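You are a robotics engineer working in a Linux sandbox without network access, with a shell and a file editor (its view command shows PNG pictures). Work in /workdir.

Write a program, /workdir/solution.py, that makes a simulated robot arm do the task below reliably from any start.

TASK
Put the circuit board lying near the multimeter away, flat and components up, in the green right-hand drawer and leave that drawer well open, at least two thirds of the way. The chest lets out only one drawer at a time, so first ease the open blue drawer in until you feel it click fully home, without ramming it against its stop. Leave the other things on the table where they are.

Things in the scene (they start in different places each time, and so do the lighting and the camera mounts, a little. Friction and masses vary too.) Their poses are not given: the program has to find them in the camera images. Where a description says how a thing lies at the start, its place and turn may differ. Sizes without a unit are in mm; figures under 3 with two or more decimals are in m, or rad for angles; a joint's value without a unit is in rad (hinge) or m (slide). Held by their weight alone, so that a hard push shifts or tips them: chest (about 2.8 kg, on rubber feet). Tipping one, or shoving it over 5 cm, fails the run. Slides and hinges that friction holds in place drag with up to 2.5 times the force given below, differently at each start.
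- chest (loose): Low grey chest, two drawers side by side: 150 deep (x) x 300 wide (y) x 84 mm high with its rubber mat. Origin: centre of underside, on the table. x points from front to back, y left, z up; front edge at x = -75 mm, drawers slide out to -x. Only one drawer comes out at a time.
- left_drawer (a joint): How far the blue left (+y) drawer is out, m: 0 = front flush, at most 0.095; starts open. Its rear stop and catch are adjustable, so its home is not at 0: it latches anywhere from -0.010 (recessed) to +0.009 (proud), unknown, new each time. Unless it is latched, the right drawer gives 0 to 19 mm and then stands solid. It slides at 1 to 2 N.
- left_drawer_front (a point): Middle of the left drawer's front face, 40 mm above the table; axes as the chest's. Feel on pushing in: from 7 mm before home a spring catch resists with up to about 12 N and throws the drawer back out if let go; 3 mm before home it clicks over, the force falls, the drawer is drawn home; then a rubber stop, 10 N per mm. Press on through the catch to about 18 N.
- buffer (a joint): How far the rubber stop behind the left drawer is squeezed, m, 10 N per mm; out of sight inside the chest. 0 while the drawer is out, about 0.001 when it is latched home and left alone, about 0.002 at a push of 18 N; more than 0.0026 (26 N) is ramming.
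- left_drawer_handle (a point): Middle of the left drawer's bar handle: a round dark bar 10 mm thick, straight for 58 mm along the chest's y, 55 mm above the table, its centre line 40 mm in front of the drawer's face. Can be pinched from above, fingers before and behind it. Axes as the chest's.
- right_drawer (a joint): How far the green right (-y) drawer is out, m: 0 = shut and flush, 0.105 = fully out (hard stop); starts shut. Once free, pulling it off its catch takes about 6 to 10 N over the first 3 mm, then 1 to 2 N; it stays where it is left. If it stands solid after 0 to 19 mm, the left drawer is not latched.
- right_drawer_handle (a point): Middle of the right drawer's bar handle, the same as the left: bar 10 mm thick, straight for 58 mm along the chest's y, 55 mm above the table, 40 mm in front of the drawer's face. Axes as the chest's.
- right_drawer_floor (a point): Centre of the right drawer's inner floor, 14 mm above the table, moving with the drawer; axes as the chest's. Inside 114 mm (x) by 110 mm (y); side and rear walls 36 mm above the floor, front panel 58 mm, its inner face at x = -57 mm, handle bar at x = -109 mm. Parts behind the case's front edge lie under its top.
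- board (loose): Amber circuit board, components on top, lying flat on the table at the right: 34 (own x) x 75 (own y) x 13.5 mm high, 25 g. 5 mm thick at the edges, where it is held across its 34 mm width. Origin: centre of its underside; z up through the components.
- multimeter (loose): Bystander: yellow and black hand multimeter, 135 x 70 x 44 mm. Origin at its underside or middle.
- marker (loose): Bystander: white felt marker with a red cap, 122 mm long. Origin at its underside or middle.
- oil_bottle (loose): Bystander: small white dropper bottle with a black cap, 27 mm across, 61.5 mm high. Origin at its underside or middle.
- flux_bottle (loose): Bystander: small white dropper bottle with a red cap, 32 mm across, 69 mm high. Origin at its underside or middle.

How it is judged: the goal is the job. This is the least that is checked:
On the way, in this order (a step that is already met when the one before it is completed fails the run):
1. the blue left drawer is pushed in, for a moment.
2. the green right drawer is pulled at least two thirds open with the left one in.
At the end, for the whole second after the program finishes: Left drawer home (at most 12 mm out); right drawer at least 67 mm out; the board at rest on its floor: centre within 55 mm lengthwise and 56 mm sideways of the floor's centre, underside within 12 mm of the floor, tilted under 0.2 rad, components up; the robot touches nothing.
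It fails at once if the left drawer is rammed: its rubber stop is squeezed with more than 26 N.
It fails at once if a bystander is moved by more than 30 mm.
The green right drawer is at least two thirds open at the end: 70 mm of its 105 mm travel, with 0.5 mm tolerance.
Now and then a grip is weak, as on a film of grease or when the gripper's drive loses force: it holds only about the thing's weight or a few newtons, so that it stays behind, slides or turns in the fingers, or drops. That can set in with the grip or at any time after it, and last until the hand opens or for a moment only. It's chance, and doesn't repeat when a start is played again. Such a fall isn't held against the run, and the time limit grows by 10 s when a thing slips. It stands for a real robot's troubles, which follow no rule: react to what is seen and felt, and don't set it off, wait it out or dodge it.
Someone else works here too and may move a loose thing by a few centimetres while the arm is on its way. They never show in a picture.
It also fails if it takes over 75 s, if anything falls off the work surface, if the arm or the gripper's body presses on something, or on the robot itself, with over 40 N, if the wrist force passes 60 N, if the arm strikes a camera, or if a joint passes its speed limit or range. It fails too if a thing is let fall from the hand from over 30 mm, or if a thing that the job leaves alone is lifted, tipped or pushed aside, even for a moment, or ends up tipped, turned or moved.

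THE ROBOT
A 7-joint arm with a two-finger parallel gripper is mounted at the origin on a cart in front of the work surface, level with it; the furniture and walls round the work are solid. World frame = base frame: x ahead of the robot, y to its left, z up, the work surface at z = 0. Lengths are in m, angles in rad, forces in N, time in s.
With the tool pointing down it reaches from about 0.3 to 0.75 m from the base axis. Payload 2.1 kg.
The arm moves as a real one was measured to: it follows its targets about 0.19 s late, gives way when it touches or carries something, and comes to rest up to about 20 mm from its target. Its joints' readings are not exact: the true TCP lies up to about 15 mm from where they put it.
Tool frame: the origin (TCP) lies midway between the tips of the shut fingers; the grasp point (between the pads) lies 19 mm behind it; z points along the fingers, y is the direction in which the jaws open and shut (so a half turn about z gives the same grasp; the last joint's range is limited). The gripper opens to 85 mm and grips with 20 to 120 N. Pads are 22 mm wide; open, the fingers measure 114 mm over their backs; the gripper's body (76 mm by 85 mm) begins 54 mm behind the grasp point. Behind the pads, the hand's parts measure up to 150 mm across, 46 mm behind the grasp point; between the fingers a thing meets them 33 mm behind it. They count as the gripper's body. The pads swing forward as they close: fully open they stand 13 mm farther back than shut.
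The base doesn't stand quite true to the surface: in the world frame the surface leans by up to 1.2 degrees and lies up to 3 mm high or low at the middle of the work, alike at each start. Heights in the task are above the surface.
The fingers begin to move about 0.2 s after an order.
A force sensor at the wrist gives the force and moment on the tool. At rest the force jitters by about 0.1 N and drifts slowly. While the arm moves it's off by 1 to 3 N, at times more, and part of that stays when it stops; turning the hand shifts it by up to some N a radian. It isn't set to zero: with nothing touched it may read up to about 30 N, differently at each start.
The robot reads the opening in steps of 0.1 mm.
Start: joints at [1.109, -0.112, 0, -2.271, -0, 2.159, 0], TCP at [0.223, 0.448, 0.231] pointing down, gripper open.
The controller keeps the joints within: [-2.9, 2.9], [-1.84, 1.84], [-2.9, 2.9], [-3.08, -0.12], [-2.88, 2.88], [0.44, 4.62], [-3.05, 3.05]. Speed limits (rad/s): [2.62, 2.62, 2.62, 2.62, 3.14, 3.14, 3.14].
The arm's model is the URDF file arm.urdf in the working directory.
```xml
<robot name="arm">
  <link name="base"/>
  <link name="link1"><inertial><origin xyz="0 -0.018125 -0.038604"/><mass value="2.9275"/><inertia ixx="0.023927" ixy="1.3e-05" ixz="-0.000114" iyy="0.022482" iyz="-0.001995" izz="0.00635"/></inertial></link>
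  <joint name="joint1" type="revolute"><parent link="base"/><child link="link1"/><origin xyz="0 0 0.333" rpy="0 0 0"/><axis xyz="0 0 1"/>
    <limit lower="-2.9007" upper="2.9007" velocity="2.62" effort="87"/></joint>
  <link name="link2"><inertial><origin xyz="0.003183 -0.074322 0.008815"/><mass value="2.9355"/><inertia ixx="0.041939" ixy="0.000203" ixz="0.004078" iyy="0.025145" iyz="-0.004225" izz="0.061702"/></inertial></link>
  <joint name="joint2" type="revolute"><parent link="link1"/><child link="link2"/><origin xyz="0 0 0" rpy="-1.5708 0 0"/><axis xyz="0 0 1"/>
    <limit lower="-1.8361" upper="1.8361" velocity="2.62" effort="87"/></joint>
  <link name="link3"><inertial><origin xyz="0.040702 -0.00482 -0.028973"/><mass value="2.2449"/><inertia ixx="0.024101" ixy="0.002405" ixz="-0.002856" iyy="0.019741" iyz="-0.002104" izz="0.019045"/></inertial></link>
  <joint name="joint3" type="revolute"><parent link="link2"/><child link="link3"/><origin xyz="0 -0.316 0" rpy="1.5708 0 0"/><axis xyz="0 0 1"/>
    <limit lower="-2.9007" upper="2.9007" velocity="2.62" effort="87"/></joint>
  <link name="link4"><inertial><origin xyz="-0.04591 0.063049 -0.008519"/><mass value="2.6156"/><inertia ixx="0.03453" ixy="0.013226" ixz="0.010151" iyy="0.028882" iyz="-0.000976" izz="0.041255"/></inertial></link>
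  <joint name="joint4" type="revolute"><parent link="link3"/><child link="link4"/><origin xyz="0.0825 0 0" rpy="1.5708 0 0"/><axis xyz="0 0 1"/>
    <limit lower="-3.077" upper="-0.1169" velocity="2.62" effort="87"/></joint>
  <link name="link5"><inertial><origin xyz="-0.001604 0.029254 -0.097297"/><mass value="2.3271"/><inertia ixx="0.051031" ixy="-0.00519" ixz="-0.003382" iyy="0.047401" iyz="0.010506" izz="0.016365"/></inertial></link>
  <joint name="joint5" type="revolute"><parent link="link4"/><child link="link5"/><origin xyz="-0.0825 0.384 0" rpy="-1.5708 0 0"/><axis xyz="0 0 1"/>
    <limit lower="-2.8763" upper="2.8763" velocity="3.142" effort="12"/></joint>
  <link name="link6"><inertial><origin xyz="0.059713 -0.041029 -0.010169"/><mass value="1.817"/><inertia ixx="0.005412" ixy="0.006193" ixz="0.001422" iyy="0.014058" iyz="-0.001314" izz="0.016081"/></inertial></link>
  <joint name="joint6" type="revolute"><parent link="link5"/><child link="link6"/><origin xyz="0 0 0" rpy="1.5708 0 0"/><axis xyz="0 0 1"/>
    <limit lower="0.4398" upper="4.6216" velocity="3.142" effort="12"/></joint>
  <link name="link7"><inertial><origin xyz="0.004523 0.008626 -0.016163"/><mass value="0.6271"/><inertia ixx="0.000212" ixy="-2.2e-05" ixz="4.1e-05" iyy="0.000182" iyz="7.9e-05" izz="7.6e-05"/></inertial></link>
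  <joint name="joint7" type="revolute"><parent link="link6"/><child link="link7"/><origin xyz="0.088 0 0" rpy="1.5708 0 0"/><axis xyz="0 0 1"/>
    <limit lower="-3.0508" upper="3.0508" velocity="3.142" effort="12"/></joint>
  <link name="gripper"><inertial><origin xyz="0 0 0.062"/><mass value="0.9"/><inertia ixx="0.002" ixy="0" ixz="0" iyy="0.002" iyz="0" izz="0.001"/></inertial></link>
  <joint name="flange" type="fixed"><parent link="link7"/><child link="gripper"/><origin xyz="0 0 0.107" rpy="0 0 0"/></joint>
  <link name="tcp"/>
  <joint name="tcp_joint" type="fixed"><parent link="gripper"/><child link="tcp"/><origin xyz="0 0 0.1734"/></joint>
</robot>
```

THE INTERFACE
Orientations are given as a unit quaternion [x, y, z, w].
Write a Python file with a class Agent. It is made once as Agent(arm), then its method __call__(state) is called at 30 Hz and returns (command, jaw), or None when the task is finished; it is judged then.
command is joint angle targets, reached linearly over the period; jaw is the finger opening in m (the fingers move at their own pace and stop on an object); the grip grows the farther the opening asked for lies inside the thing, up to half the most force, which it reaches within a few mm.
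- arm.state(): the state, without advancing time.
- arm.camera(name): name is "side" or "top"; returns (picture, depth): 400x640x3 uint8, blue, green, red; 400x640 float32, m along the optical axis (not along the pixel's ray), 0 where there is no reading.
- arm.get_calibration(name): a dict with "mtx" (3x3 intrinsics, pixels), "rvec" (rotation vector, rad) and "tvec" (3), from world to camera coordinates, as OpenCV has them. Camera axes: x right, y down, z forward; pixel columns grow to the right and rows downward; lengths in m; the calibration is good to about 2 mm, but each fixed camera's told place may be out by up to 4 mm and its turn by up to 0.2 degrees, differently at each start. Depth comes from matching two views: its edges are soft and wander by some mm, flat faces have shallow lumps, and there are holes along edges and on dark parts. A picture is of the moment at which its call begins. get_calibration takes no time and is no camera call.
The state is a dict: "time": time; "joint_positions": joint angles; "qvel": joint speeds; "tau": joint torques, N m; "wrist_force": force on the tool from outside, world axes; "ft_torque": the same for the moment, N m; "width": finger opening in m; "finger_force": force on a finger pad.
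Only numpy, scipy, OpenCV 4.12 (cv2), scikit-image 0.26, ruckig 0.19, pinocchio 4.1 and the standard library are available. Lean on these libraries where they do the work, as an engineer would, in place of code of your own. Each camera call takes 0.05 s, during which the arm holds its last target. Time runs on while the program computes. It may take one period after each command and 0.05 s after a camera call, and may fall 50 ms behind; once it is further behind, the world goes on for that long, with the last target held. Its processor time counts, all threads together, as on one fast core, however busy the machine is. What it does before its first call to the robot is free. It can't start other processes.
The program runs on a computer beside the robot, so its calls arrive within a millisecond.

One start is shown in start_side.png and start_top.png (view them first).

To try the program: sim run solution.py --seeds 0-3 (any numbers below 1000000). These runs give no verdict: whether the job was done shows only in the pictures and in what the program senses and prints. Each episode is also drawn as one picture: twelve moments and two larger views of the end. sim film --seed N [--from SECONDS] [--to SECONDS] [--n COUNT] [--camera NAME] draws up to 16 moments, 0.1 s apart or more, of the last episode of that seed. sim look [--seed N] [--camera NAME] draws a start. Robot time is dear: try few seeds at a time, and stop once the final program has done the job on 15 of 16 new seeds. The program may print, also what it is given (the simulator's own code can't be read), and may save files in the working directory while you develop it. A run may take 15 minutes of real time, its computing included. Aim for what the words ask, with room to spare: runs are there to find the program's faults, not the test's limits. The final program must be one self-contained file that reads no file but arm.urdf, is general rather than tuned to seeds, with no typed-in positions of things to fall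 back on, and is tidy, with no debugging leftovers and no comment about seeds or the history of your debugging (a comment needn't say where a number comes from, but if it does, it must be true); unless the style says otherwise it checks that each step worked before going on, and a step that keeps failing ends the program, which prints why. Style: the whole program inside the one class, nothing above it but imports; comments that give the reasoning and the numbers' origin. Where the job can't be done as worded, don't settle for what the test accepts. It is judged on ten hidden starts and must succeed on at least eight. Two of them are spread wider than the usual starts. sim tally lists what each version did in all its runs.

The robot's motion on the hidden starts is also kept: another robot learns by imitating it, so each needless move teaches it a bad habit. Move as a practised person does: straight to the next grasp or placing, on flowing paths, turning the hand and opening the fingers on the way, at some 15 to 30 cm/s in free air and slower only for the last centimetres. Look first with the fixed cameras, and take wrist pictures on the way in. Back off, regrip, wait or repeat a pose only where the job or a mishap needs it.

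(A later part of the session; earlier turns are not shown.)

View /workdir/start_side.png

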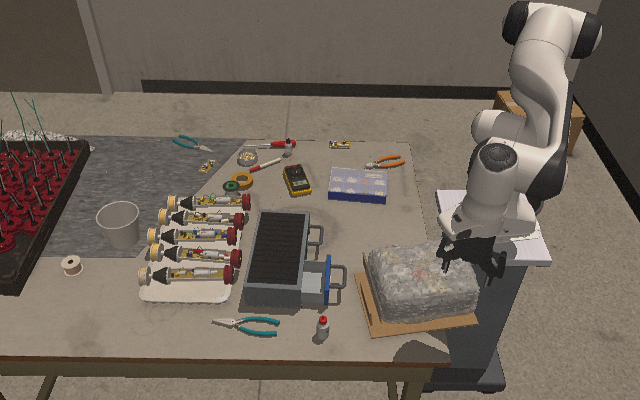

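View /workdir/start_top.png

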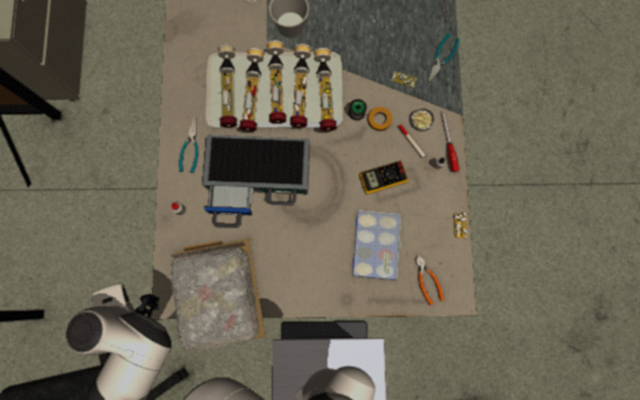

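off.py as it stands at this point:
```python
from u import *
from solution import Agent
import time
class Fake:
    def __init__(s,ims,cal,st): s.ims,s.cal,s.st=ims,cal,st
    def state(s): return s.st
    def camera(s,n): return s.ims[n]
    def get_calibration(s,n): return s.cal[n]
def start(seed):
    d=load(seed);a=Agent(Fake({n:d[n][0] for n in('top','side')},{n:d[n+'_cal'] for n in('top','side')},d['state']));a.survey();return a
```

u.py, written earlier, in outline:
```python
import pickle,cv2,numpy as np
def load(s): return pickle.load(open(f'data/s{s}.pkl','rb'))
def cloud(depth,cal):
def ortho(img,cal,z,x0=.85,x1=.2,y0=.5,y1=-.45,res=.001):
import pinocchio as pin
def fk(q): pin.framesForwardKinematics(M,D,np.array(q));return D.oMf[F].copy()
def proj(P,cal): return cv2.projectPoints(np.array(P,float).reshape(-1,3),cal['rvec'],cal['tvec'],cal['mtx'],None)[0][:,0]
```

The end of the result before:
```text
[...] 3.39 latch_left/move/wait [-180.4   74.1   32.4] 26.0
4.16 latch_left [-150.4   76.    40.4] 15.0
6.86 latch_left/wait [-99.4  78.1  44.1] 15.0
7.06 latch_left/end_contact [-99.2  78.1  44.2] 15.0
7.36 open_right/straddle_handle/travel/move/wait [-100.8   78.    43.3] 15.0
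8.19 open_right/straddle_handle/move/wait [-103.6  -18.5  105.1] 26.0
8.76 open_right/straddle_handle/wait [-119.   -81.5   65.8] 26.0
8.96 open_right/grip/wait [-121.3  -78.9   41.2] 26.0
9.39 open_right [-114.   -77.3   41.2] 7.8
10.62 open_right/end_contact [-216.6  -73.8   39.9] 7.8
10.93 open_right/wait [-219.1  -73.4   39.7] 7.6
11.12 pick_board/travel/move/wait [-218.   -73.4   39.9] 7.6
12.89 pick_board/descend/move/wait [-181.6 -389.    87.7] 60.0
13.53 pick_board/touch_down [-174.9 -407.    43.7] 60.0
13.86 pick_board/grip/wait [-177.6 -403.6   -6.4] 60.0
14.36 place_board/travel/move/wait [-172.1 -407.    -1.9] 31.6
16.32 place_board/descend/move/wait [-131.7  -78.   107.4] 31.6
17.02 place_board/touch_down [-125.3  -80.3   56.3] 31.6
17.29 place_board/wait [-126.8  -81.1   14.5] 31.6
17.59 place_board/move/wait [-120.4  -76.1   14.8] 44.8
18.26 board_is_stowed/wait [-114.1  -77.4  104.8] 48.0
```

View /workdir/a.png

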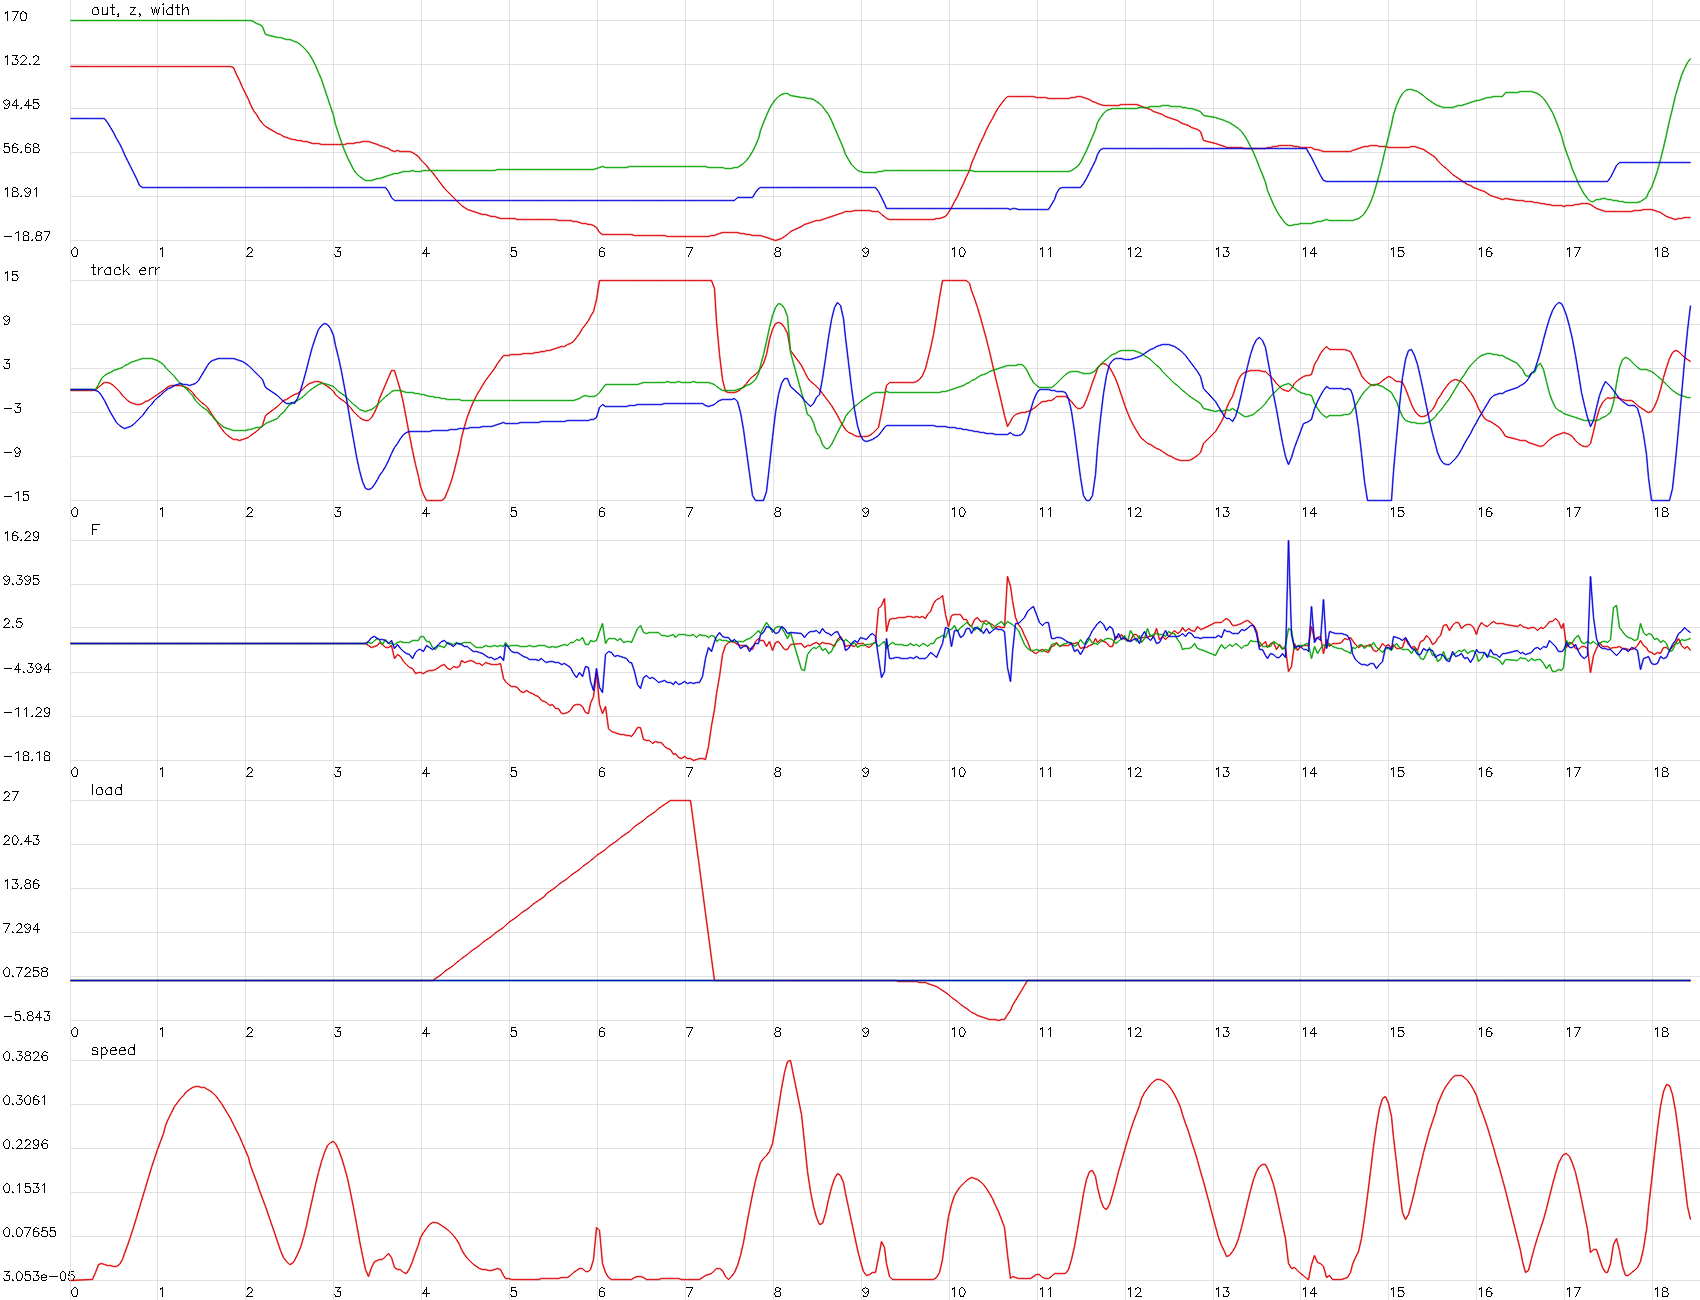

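```bash
cd /workdir; cat > ov.py <<'E'
from off import *
import sys
def replay(s):
    d=pickle.load(open(f'data/r{s}.pkl','rb'));P=d['pics'];first={n:next((p['pic'],p['depth']) for p in P if p['name']==n) for n in('top','side')}
    a=Agent(Fake(first,d['cal'],P[0]['st']));a.survey();return a,d
if __name__=='__main__':
  rows=[]
  for s in sys.argv[1:]:
    a,d=replay(s);row=[];t=np.array([l['st']['time'] for l in d['log']])
    for p in d['pics'][2:]:
        if p['name']!='side':continue
        l=d['log'][min(np.searchsorted(t,p['st']['time']+.01),len(t)-1)];a.hand_error=np.zeros(3);a.hand_error=l['hand'][:3]-a.tool(l['st']['joint_positions']).translation
        T=a.tool(p['st']['joint_positions']);cam=a.cameras['side'];dr,c=a.draw(cam,a.hand_shape(p['st']['width']),T)
        o=(a.project(cam,T.translation)-[38,60]).astype(int);im=cv2.resize(p['pic'][o[1]:o[1]+95,o[0]:o[0]+76],None,fx=5,fy=5,interpolation=cv2.INTER_NEAREST)
        cs,_=cv2.findContours((cv2.resize(dr,None,fx=5,fy=5)>.5).astype('u1'),1,1,offset=tuple((c-o)*5));cv2.drawContours(im,cs,-1,(0,0,255));row.append(im)
    rows.append(np.hstack((row+[row[0]*0]*5)[:5]))
  cv2.imwrite('b.png',np.vstack(rows))
E
python ov.py 0
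```

View /workdir/b.png

View /workdir/pics/film_24_0.png

```text
chest [0.682 0.086 0.    0.014] [-0.005  0.005  0.     0.007] 0.8638155323856673 0.817039920609897
drawer [-0.136  0.077  0.   ] 0.9505178186690502
board [ 0.51  -0.319  0.     4.069] 0.9101530684473378
```

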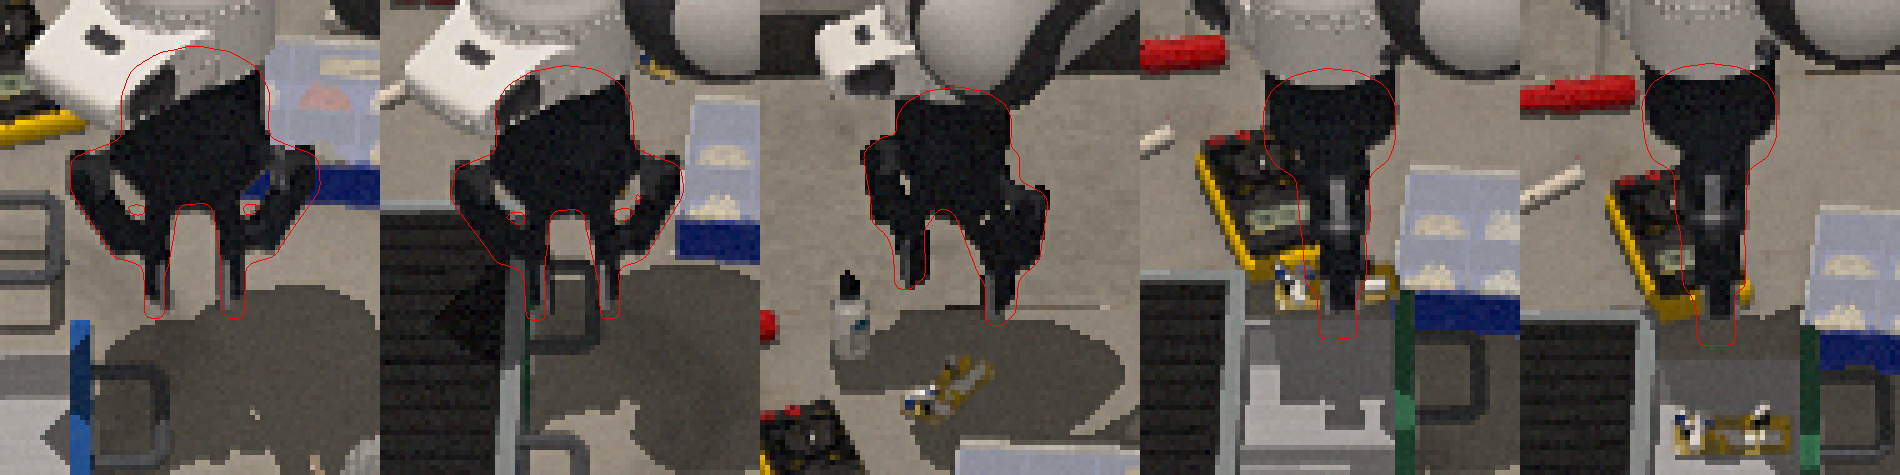

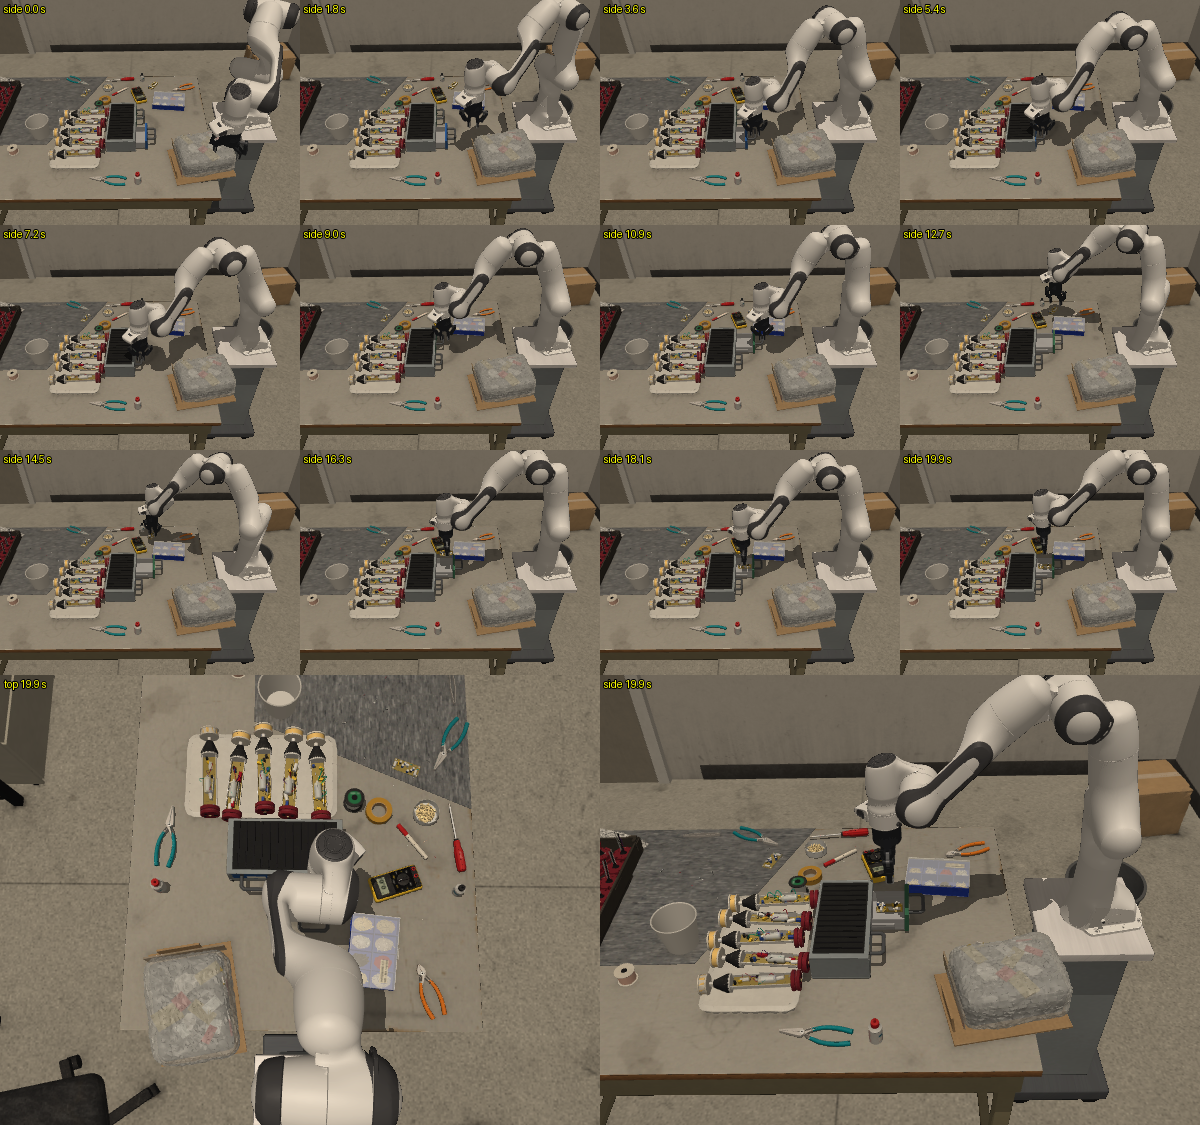

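```bash
cd /workdir; cat > fit.py <<'E'
from u import *
import sys
S=[]
for f in sys.argv[1:]:
    L=pickle.load(open(f'data/{f}.pkl','rb'))['log']
    if f[0]=='e': L=[dict(st=a,cmd=b,ph='travel') for a,b in L]
    t=np.array([l['st']['time'] for l in L]);q=np.array([l['st']['joint_positions'] for l in L]);v=np.array([l['st']['qvel'] for l in L]);c=np.array([l['cmd'][0] for l in L]);ta=np.array([l['st']['tau'] for l in L])
    S.append((t,q,v,c,ta,np.array([any(k in l['ph'] for k in('travel','descend','straddle')) for l in L])))
V=[];AC=[];FR=[];G=[]
for t,q,v,c,ta,free in S:
    acc=np.gradient(v,t,axis=0);FR.append(np.array([ta[i]-pin.rnea(M,D,q[i],v[i],acc[i]) for i in range(len(t))])[free]);V.append(v[free]);AC.append(acc[free]);G.append(np.array([pin.computeGeneralizedGravity(M,D,a).copy() for a in q])[free])
V,AC,FR,G=map(np.vstack,(V,AC,FR,G))
for j in range(7):
    k=abs(V[:,j])>.012
    if k.sum()>5: A=np.c_[np.sign(V[k,j]),V[k,j],AC[k,j],np.ones(k.sum())];x=np.linalg.lstsq(A,FR[k,j],rcond=None)[0];print(j,k.sum(),x,(A@x-FR[k,j]).std())
for dl in np.arange(.04,.13,.01):
    A=[];B=[]
    for t,q,v,c,ta,free in S:
      tn=np.r_[t[1:],t[-1]+1/30];tt=np.c_[tn-1/30+1e-3,tn].ravel();cc=np.stack([np.vstack([c[:1],c[:-1]]),c],1).reshape(-1,7)
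      cd=np.array([np.interp(t-dl,tt,cc[:,j]) for j in range(7)]).T
      for i in range(len(t)):
        J=pin.computeFrameJacobian(M,D,q[i],M.getFrameId('gripper'),pin.LOCAL_WORLD_ALIGNED)
        e=cd[i]-q[i];A.append(np.c_[np.diag(e),J[:3].T@J[:3]@e,J[3:].T@J[3:]@e,-np.diag(v[i]),-J[:3].T@J[:3]@v[i],-J[3:].T@J[3:]@v[i],np.eye(7)[:,[1,3]]]);B.append(ta[i]-pin.computeGeneralizedGravity(M,D,q[i]))
    A=np.vstack(A);B=np.hstack(B);x=np.linalg.lstsq(A,B,rcond=None)[0];print(round(dl,2),(A@x-B).std().round(3),x.round(1))
E
python fit.py e0 r0
cat > hf.py <<'E'
from ov import *
import io,contextlib
C=[]
with contextlib.redirect_stdout(io.StringIO()):
  for s in range(3):
    d=pickle.load(open(f'data/e{s}.pkl','rb'));st,ims=d['pics'][0];a=Agent(Fake(ims,d['cal'],st));a.survey();a.goal=np.zeros(5)
    for st,ims in d['pics'][1:]:
        a.arm.st,a.arm.ims=st,ims;a.hand_error*=0;v=a.find_hand();a.hand_error[:2]=0;C.append((a,v,a.tool(),st['width']))
def shape(self,width,P):
        half, tip = 500 * width, -1000 * self.pad_setback(width)
        swing = 0.58 - np.arcsin((half - 5.7) / 57.5)
        inner, outer = (half + 7.5, tip - 44.5), (half + 25.5, tip - 51)
        knuckle = (30.6 + 31.7 * np.cos(swing), -107.7 + 31.7 * np.sin(swing))
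        links = [((13.2, -101.7), inner, P[0]), ((30.6, -107.7), knuckle, P[1]),(knuckle, outer, P[2]), (outer, inner, P[3])]
        circle = [(np.cos(a), np.sin(a)) for a in np.arange(12) * np.pi / 6]
        cyl=lambda r,zs:np.array([(r * c, r * s, z) for c, s in circle for z in zs]) / 1000
        parts = [cyl(P[4],(-173,P[5])), self.box((-P[6], P[6]), (-P[7], P[7]), (-150, P[8]))]
        for side in (-1, 1):
            parts.append(self.box((-P[9], P[9]), (side * (half + P[10]), side * (half + 14)), (tip - 40, tip-P[11])))
            parts += [np.array([(x, side * (y + P[12] * c), z + P[12] * s) for y, z in ends for c, s in circle for x in (-breadth, breadth)]) / 1000 for *ends, breadth in links]
        return [(part, 1) for part in parts]+[(cyl(44,(-174,-175)),0),(self.box((30,P[13]),(-P[14],P[14]),(P[15],P[15]-20))@pin.rpy.rpyToMatrix(0,0,np.pi/4),0)]
def ev(P): return [a.match(v,a.blackness,shape(a,w,P),[T],.025)[0] for a,v,T,w in C]
P=np.array([18,10,10,12,37.5,-140,18,38,-96,11,5,0,6,85,25,-200.]);best=np.mean([r[0] for r in ev(P)]);print(best)
for step in(4,4,2,2,1,1):
    for i in range(len(P)):
        for sg in(1,-1):
            Q=P.copy();Q[i]+=sg*step;sc=np.mean([r[0] for r in ev(Q)])
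            if sc>best+2e-4:best,P=sc,Q;break
    print(best,P)
for r,c in zip(ev(P),C):print(round(r[0],2),(r[1]-c[2].translation)*1e3)
E
python hf.py
```

```text
0 329 [ 0.735 -0.408  0.127 -0.697] 0.10282669266491548
1 413 [ 0.958  0.731  0.258 -1.469] 0.3346065374271151
2 50 [ 0.519  6.278  0.168 -0.559] 0.0810190162143365
3 385 [ 0.896 -0.061  0.048  0.553] 0.30581043414826065
4 46 [ 0.712  0.243  0.109 -0.056] 0.03593966050019039
5 400 [0.83  0.011 0.051 0.109] 0.18307072025430837
6 367 [ 0.456 -0.032  0.033 -0.006] 0.012713181294733143
0.04 0.348 [ 53.8  16.9  21.9  27.   35.1  21.8   7.9 343.9  16.8   8.3   3.8   1.8   6.4   2.8   2.1   1.2  39.3   2.5  -0.3  -0.1]
0.05 0.297 [ 57.2  20.3  21.3  26.4  35.3  23.3   9.3 364.   15.5   8.2   4.6   0.3   6.2   2.9   2.1   1.3  39.1   2.1  -0.2  -0.1]
0.06 0.251 [ 60.6  24.1  20.6  25.5  35.5  24.6  10.6 384.5  14.2   8.    5.5  -1.4   5.9   2.9   2.2   1.3  38.7   1.8  -0.1  -0.2]
0.07 0.223 [ 63.1  27.9  20.1  24.4  35.6  25.7  11.6 402.5  13.1   7.6   6.3  -2.8   5.5   2.9   2.1   1.4  37.9   1.5  -0.1  -0.2]
0.08 0.212 [ 65.3  32.5  19.6  22.8  35.8  26.7  12.5 421.6  12.1   7.2   7.1  -4.    5.1   2.9   2.    1.3  36.5   1.3   0.   -0.2]
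0.09 0.229 [ 67.   37.2  19.   21.1  35.8  27.5  13.1 439.5  11.1   6.6   8.   -5.3   4.6   2.8   1.9   1.2  34.6   1.1   0.1  -0.3]
0.1 0.27 [ 68.2  41.4  18.4  19.4  35.8  27.9  13.4 453.3  10.4   6.    8.6  -6.5   4.2   2.7   1.7   1.1  32.4   1.    0.2  -0.3]
0.11 0.316 [ 69.   45.7  17.9  17.6  35.8  28.2  13.7 466.6   9.9   5.3   9.2  -7.4   3.7   2.5   1.4   1.   29.3   0.8   0.2  -0.3]
0.12 0.376 [ 69.4  49.3  17.2  15.8  35.7  28.2  13.7 476.3   9.6   4.5   9.5  -8.3   3.2   2.3   1.1   0.8  25.7   0.7   0.3  -0.3]
0.7596573152687237
0.7927782501434818 [  14.     6.    10.     8.    41.5 -136.    18.    34.   -92.     7.     9.     4.     6.    81.    21.  -200. ]
0.8132502736234545 [  14.     2.    10.     4.    37.5 -132.    18.    34.   -88.     7.     9.     4.     6.    77.    17.  -200. ]
0.8220269210409901 [  14.     0.    12.     4.    37.5 -130.    18.    32.   -86.     7.     9.     4.     6.    75.    15.  -200. ]
0.8287895052758266 [  14.     0.    12.     4.    37.5 -128.    18.    32.   -86.     7.     9.     4.     6.    73.    13.  -198. ]
0.8312851538855295 [  14.     0.    12.     4.    37.5 -127.    18.    32.   -86.     7.     9.     4.     6.    72.    12.  -198. ]
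0.8344410882785712 [  14.     0.    12.     4.    37.5 -127.    18.    32.   -86.     7.     9.     4.     6.    71.    11.  -198. ]
0.88 [-6.345 -0.662  0.   ]
0.86 [-3.935  0.998  0.   ]
0.85 [-4.869 -0.556  0.   ]
0.87 [-4.084 -9.495  0.   ]
0.75 [ 2.239 -8.87   0.   ]
0.89 [-9.969  7.162  0.   ]
0.84 [-7.583  9.337  0.   ]
0.84 [-8.108  6.774  0.   ]
0.91 [-8.004 -1.656  0.   ]
0.77 [-3.032  3.533  0.   ]
0.83 [-5.9    1.116  0.   ]
0.81 [-3.119  2.975  0.   ]
0.81 [-4.131  0.633  0.   ]
0.83 [-2.973 -7.486  0.   ]
0.79 [ 3.639 -2.251  0.   ]
```

```bash
cd /workdir; sed -i '/^P=np.array/,$d' hf.py; cat >> hf.py <<'E'
P=np.array([16,5,12,6,37.5,-128,16,32,-90,10,7,0,6,78,18,-199.]);R=ev(P);o_=[]
for (sc,p),(a,v,T,w) in zip(R,C):
    print(round(sc,2),(p-T.translation)*1e3);T=pin.SE3(T.rotation,p);cam=v.camera;dr,c=a.draw(cam,shape(a,w,P),T);k=6
    o=(a.project(cam,p)-[31,52]).astype(int);im=cv2.resize(v.picture[o[1]:o[1]+66,o[0]:o[0]+62],None,fx=k,fy=k,interpolation=cv2.INTER_NEAREST);im=(np.sqrt(im/255)*255).astype('u1')
    cs,_=cv2.findContours((cv2.resize(dr,None,fx=k,fy=k)>.5).astype('u1'),1,1,offset=tuple((c-o)*k));cv2.drawContours(im,cs,-1,(0,0,255));o_.append(im)
cv2.imwrite('b.png',np.vstack([np.hstack(o_[i*5:i*5+5]) for i in range(3)]))
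E
python hf.py
```

View /workdir/b.png

```text
0.87 [-6.311 -0.563  0.   ]
0.83 [-3.94   1.536  0.   ]
0.81 [-4.874 -0.236  0.   ]
0.85 [ -4.661 -10.328   0.   ]
0.72 [  2.178 -11.194   0.   ]
0.88 [-9.603  7.305  0.   ]
0.8 [-7.476  9.449  0.   ]
0.8 [-7.993  7.119  0.   ]
0.89 [-8.622 -2.771  0.   ]
0.74 [-2.986  2.469  0.   ]
0.82 [-5.539  1.681  0.   ]
0.77 [-2.893  3.279  0.   ]
0.78 [-3.825  0.945  0.   ]
0.83 [-3.5   -8.327  0.   ]
0.75 [ 3.708 -4.261  0.   ]
```

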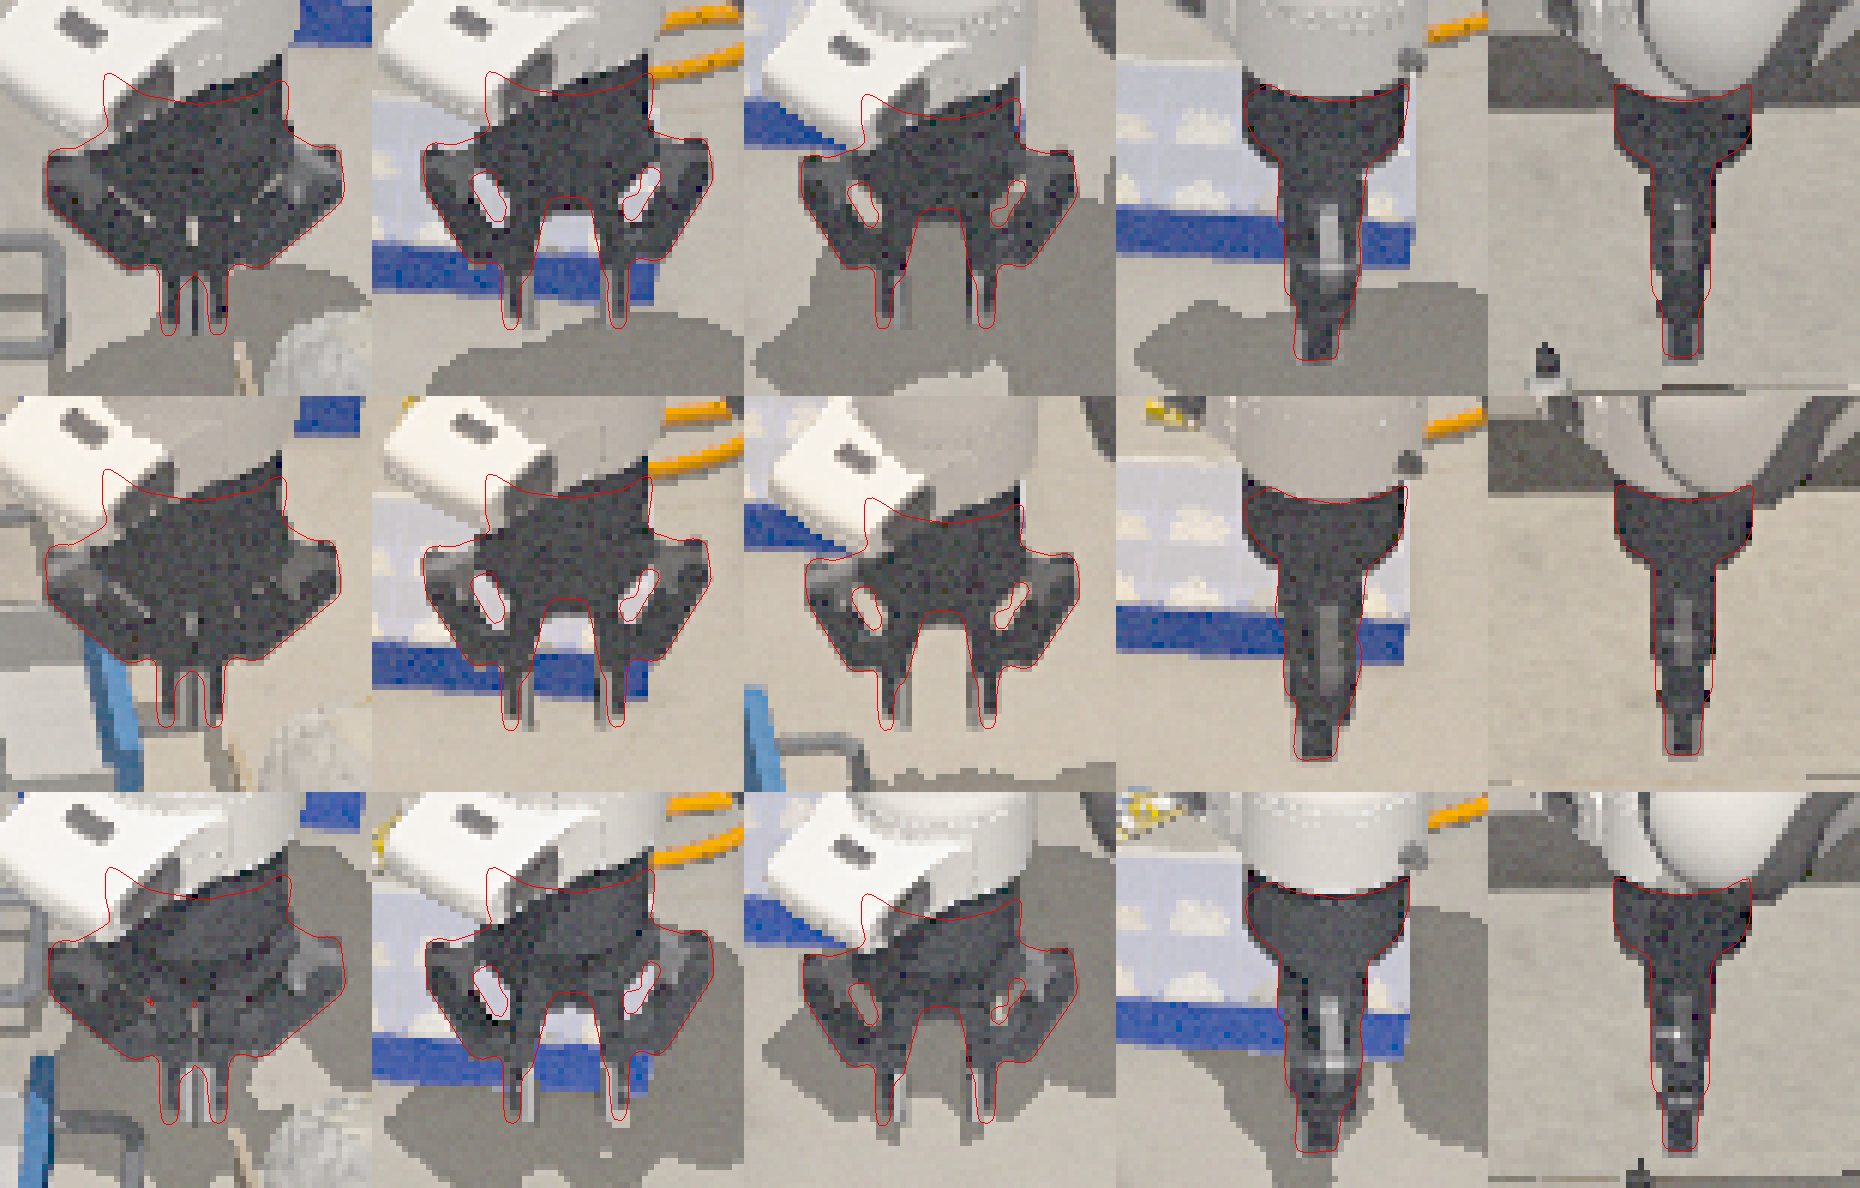

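```bash
cd /workdir; sed -i '/^P=np.array/,$d; s/0,0,np.pi\/4/0,0,-np.pi\/4/; s/cyl(44,(-174,-175))/cyl(42,(P[16],))/' hf.py; cat >> hf.py <<'E'
P=np.array([16,5,12,6,37.5,-128,16,32,-90,10,7,0,6,85,22,-199.,-180]);best=np.mean([r[0] for r in ev(P)]);print(best)
for step in(4,2,2,1,1):
    for i in (0,1,2,3,5,6,7,8,13,14,15,16):
        for sg in(1,-1):
            Q=P.copy();Q[i]+=sg*step;sc=np.mean([r[0] for r in ev(Q)])
            if sc>best+4e-4:best,P=sc,Q;break
    print(best,P)
for r,c in zip(ev(P),C):print(round(r[0],2),(r[1]-c[2].translation)*1e3)
E
python hf.py
```

```text
0.8385987739814388
0.8428957909048823 [  12.     1.    12.     6.    37.5 -128.    16.    32.   -86.    10.     7.     0.     6.    85.    26.  -199.  -180. ]
0.8441597410988811 [  12.     1.    12.     6.    37.5 -128.    18.    32.   -86.    10.     7.     0.     6.    83.    26.  -199.  -180. ]
0.8441597410988811 [  12.     1.    12.     6.    37.5 -128.    18.    32.   -86.    10.     7.     0.     6.    83.    26.  -199.  -180. ]
0.8441597410988811 [  12.     1.    12.     6.    37.5 -128.    18.    32.   -86.    10.     7.     0.     6.    83.    26.  -199.  -180. ]
0.8441597410988811 [  12.     1.    12.     6.    37.5 -128.    18.    32.   -86.    10.     7.     0.     6.    83.    26.  -199.  -180. ]
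0.91 [-6.132  0.046  0.   ]
0.88 [-3.844  1.995  0.   ]
0.88 [-4.693 -0.233  0.   ]
0.87 [-3.367 -3.553  0.   ]
0.71 [ 2.546 -2.152  0.   ]
0.92 [-10.038   7.99    0.   ]
0.88 [-7.488 10.176  0.   ]
0.88 [-7.904  7.841  0.   ]
0.9 [-7.252  4.156  0.   ]
0.71 [-2.532 10.258  0.   ]
0.87 [-5.744  2.324  0.   ]
0.83 [-2.779  3.839  0.   ]
0.85 [-3.872  1.67   0.   ]
0.85 [-2.105 -1.053  0.   ]
0.74 [3.894 3.619 0.   ]
```

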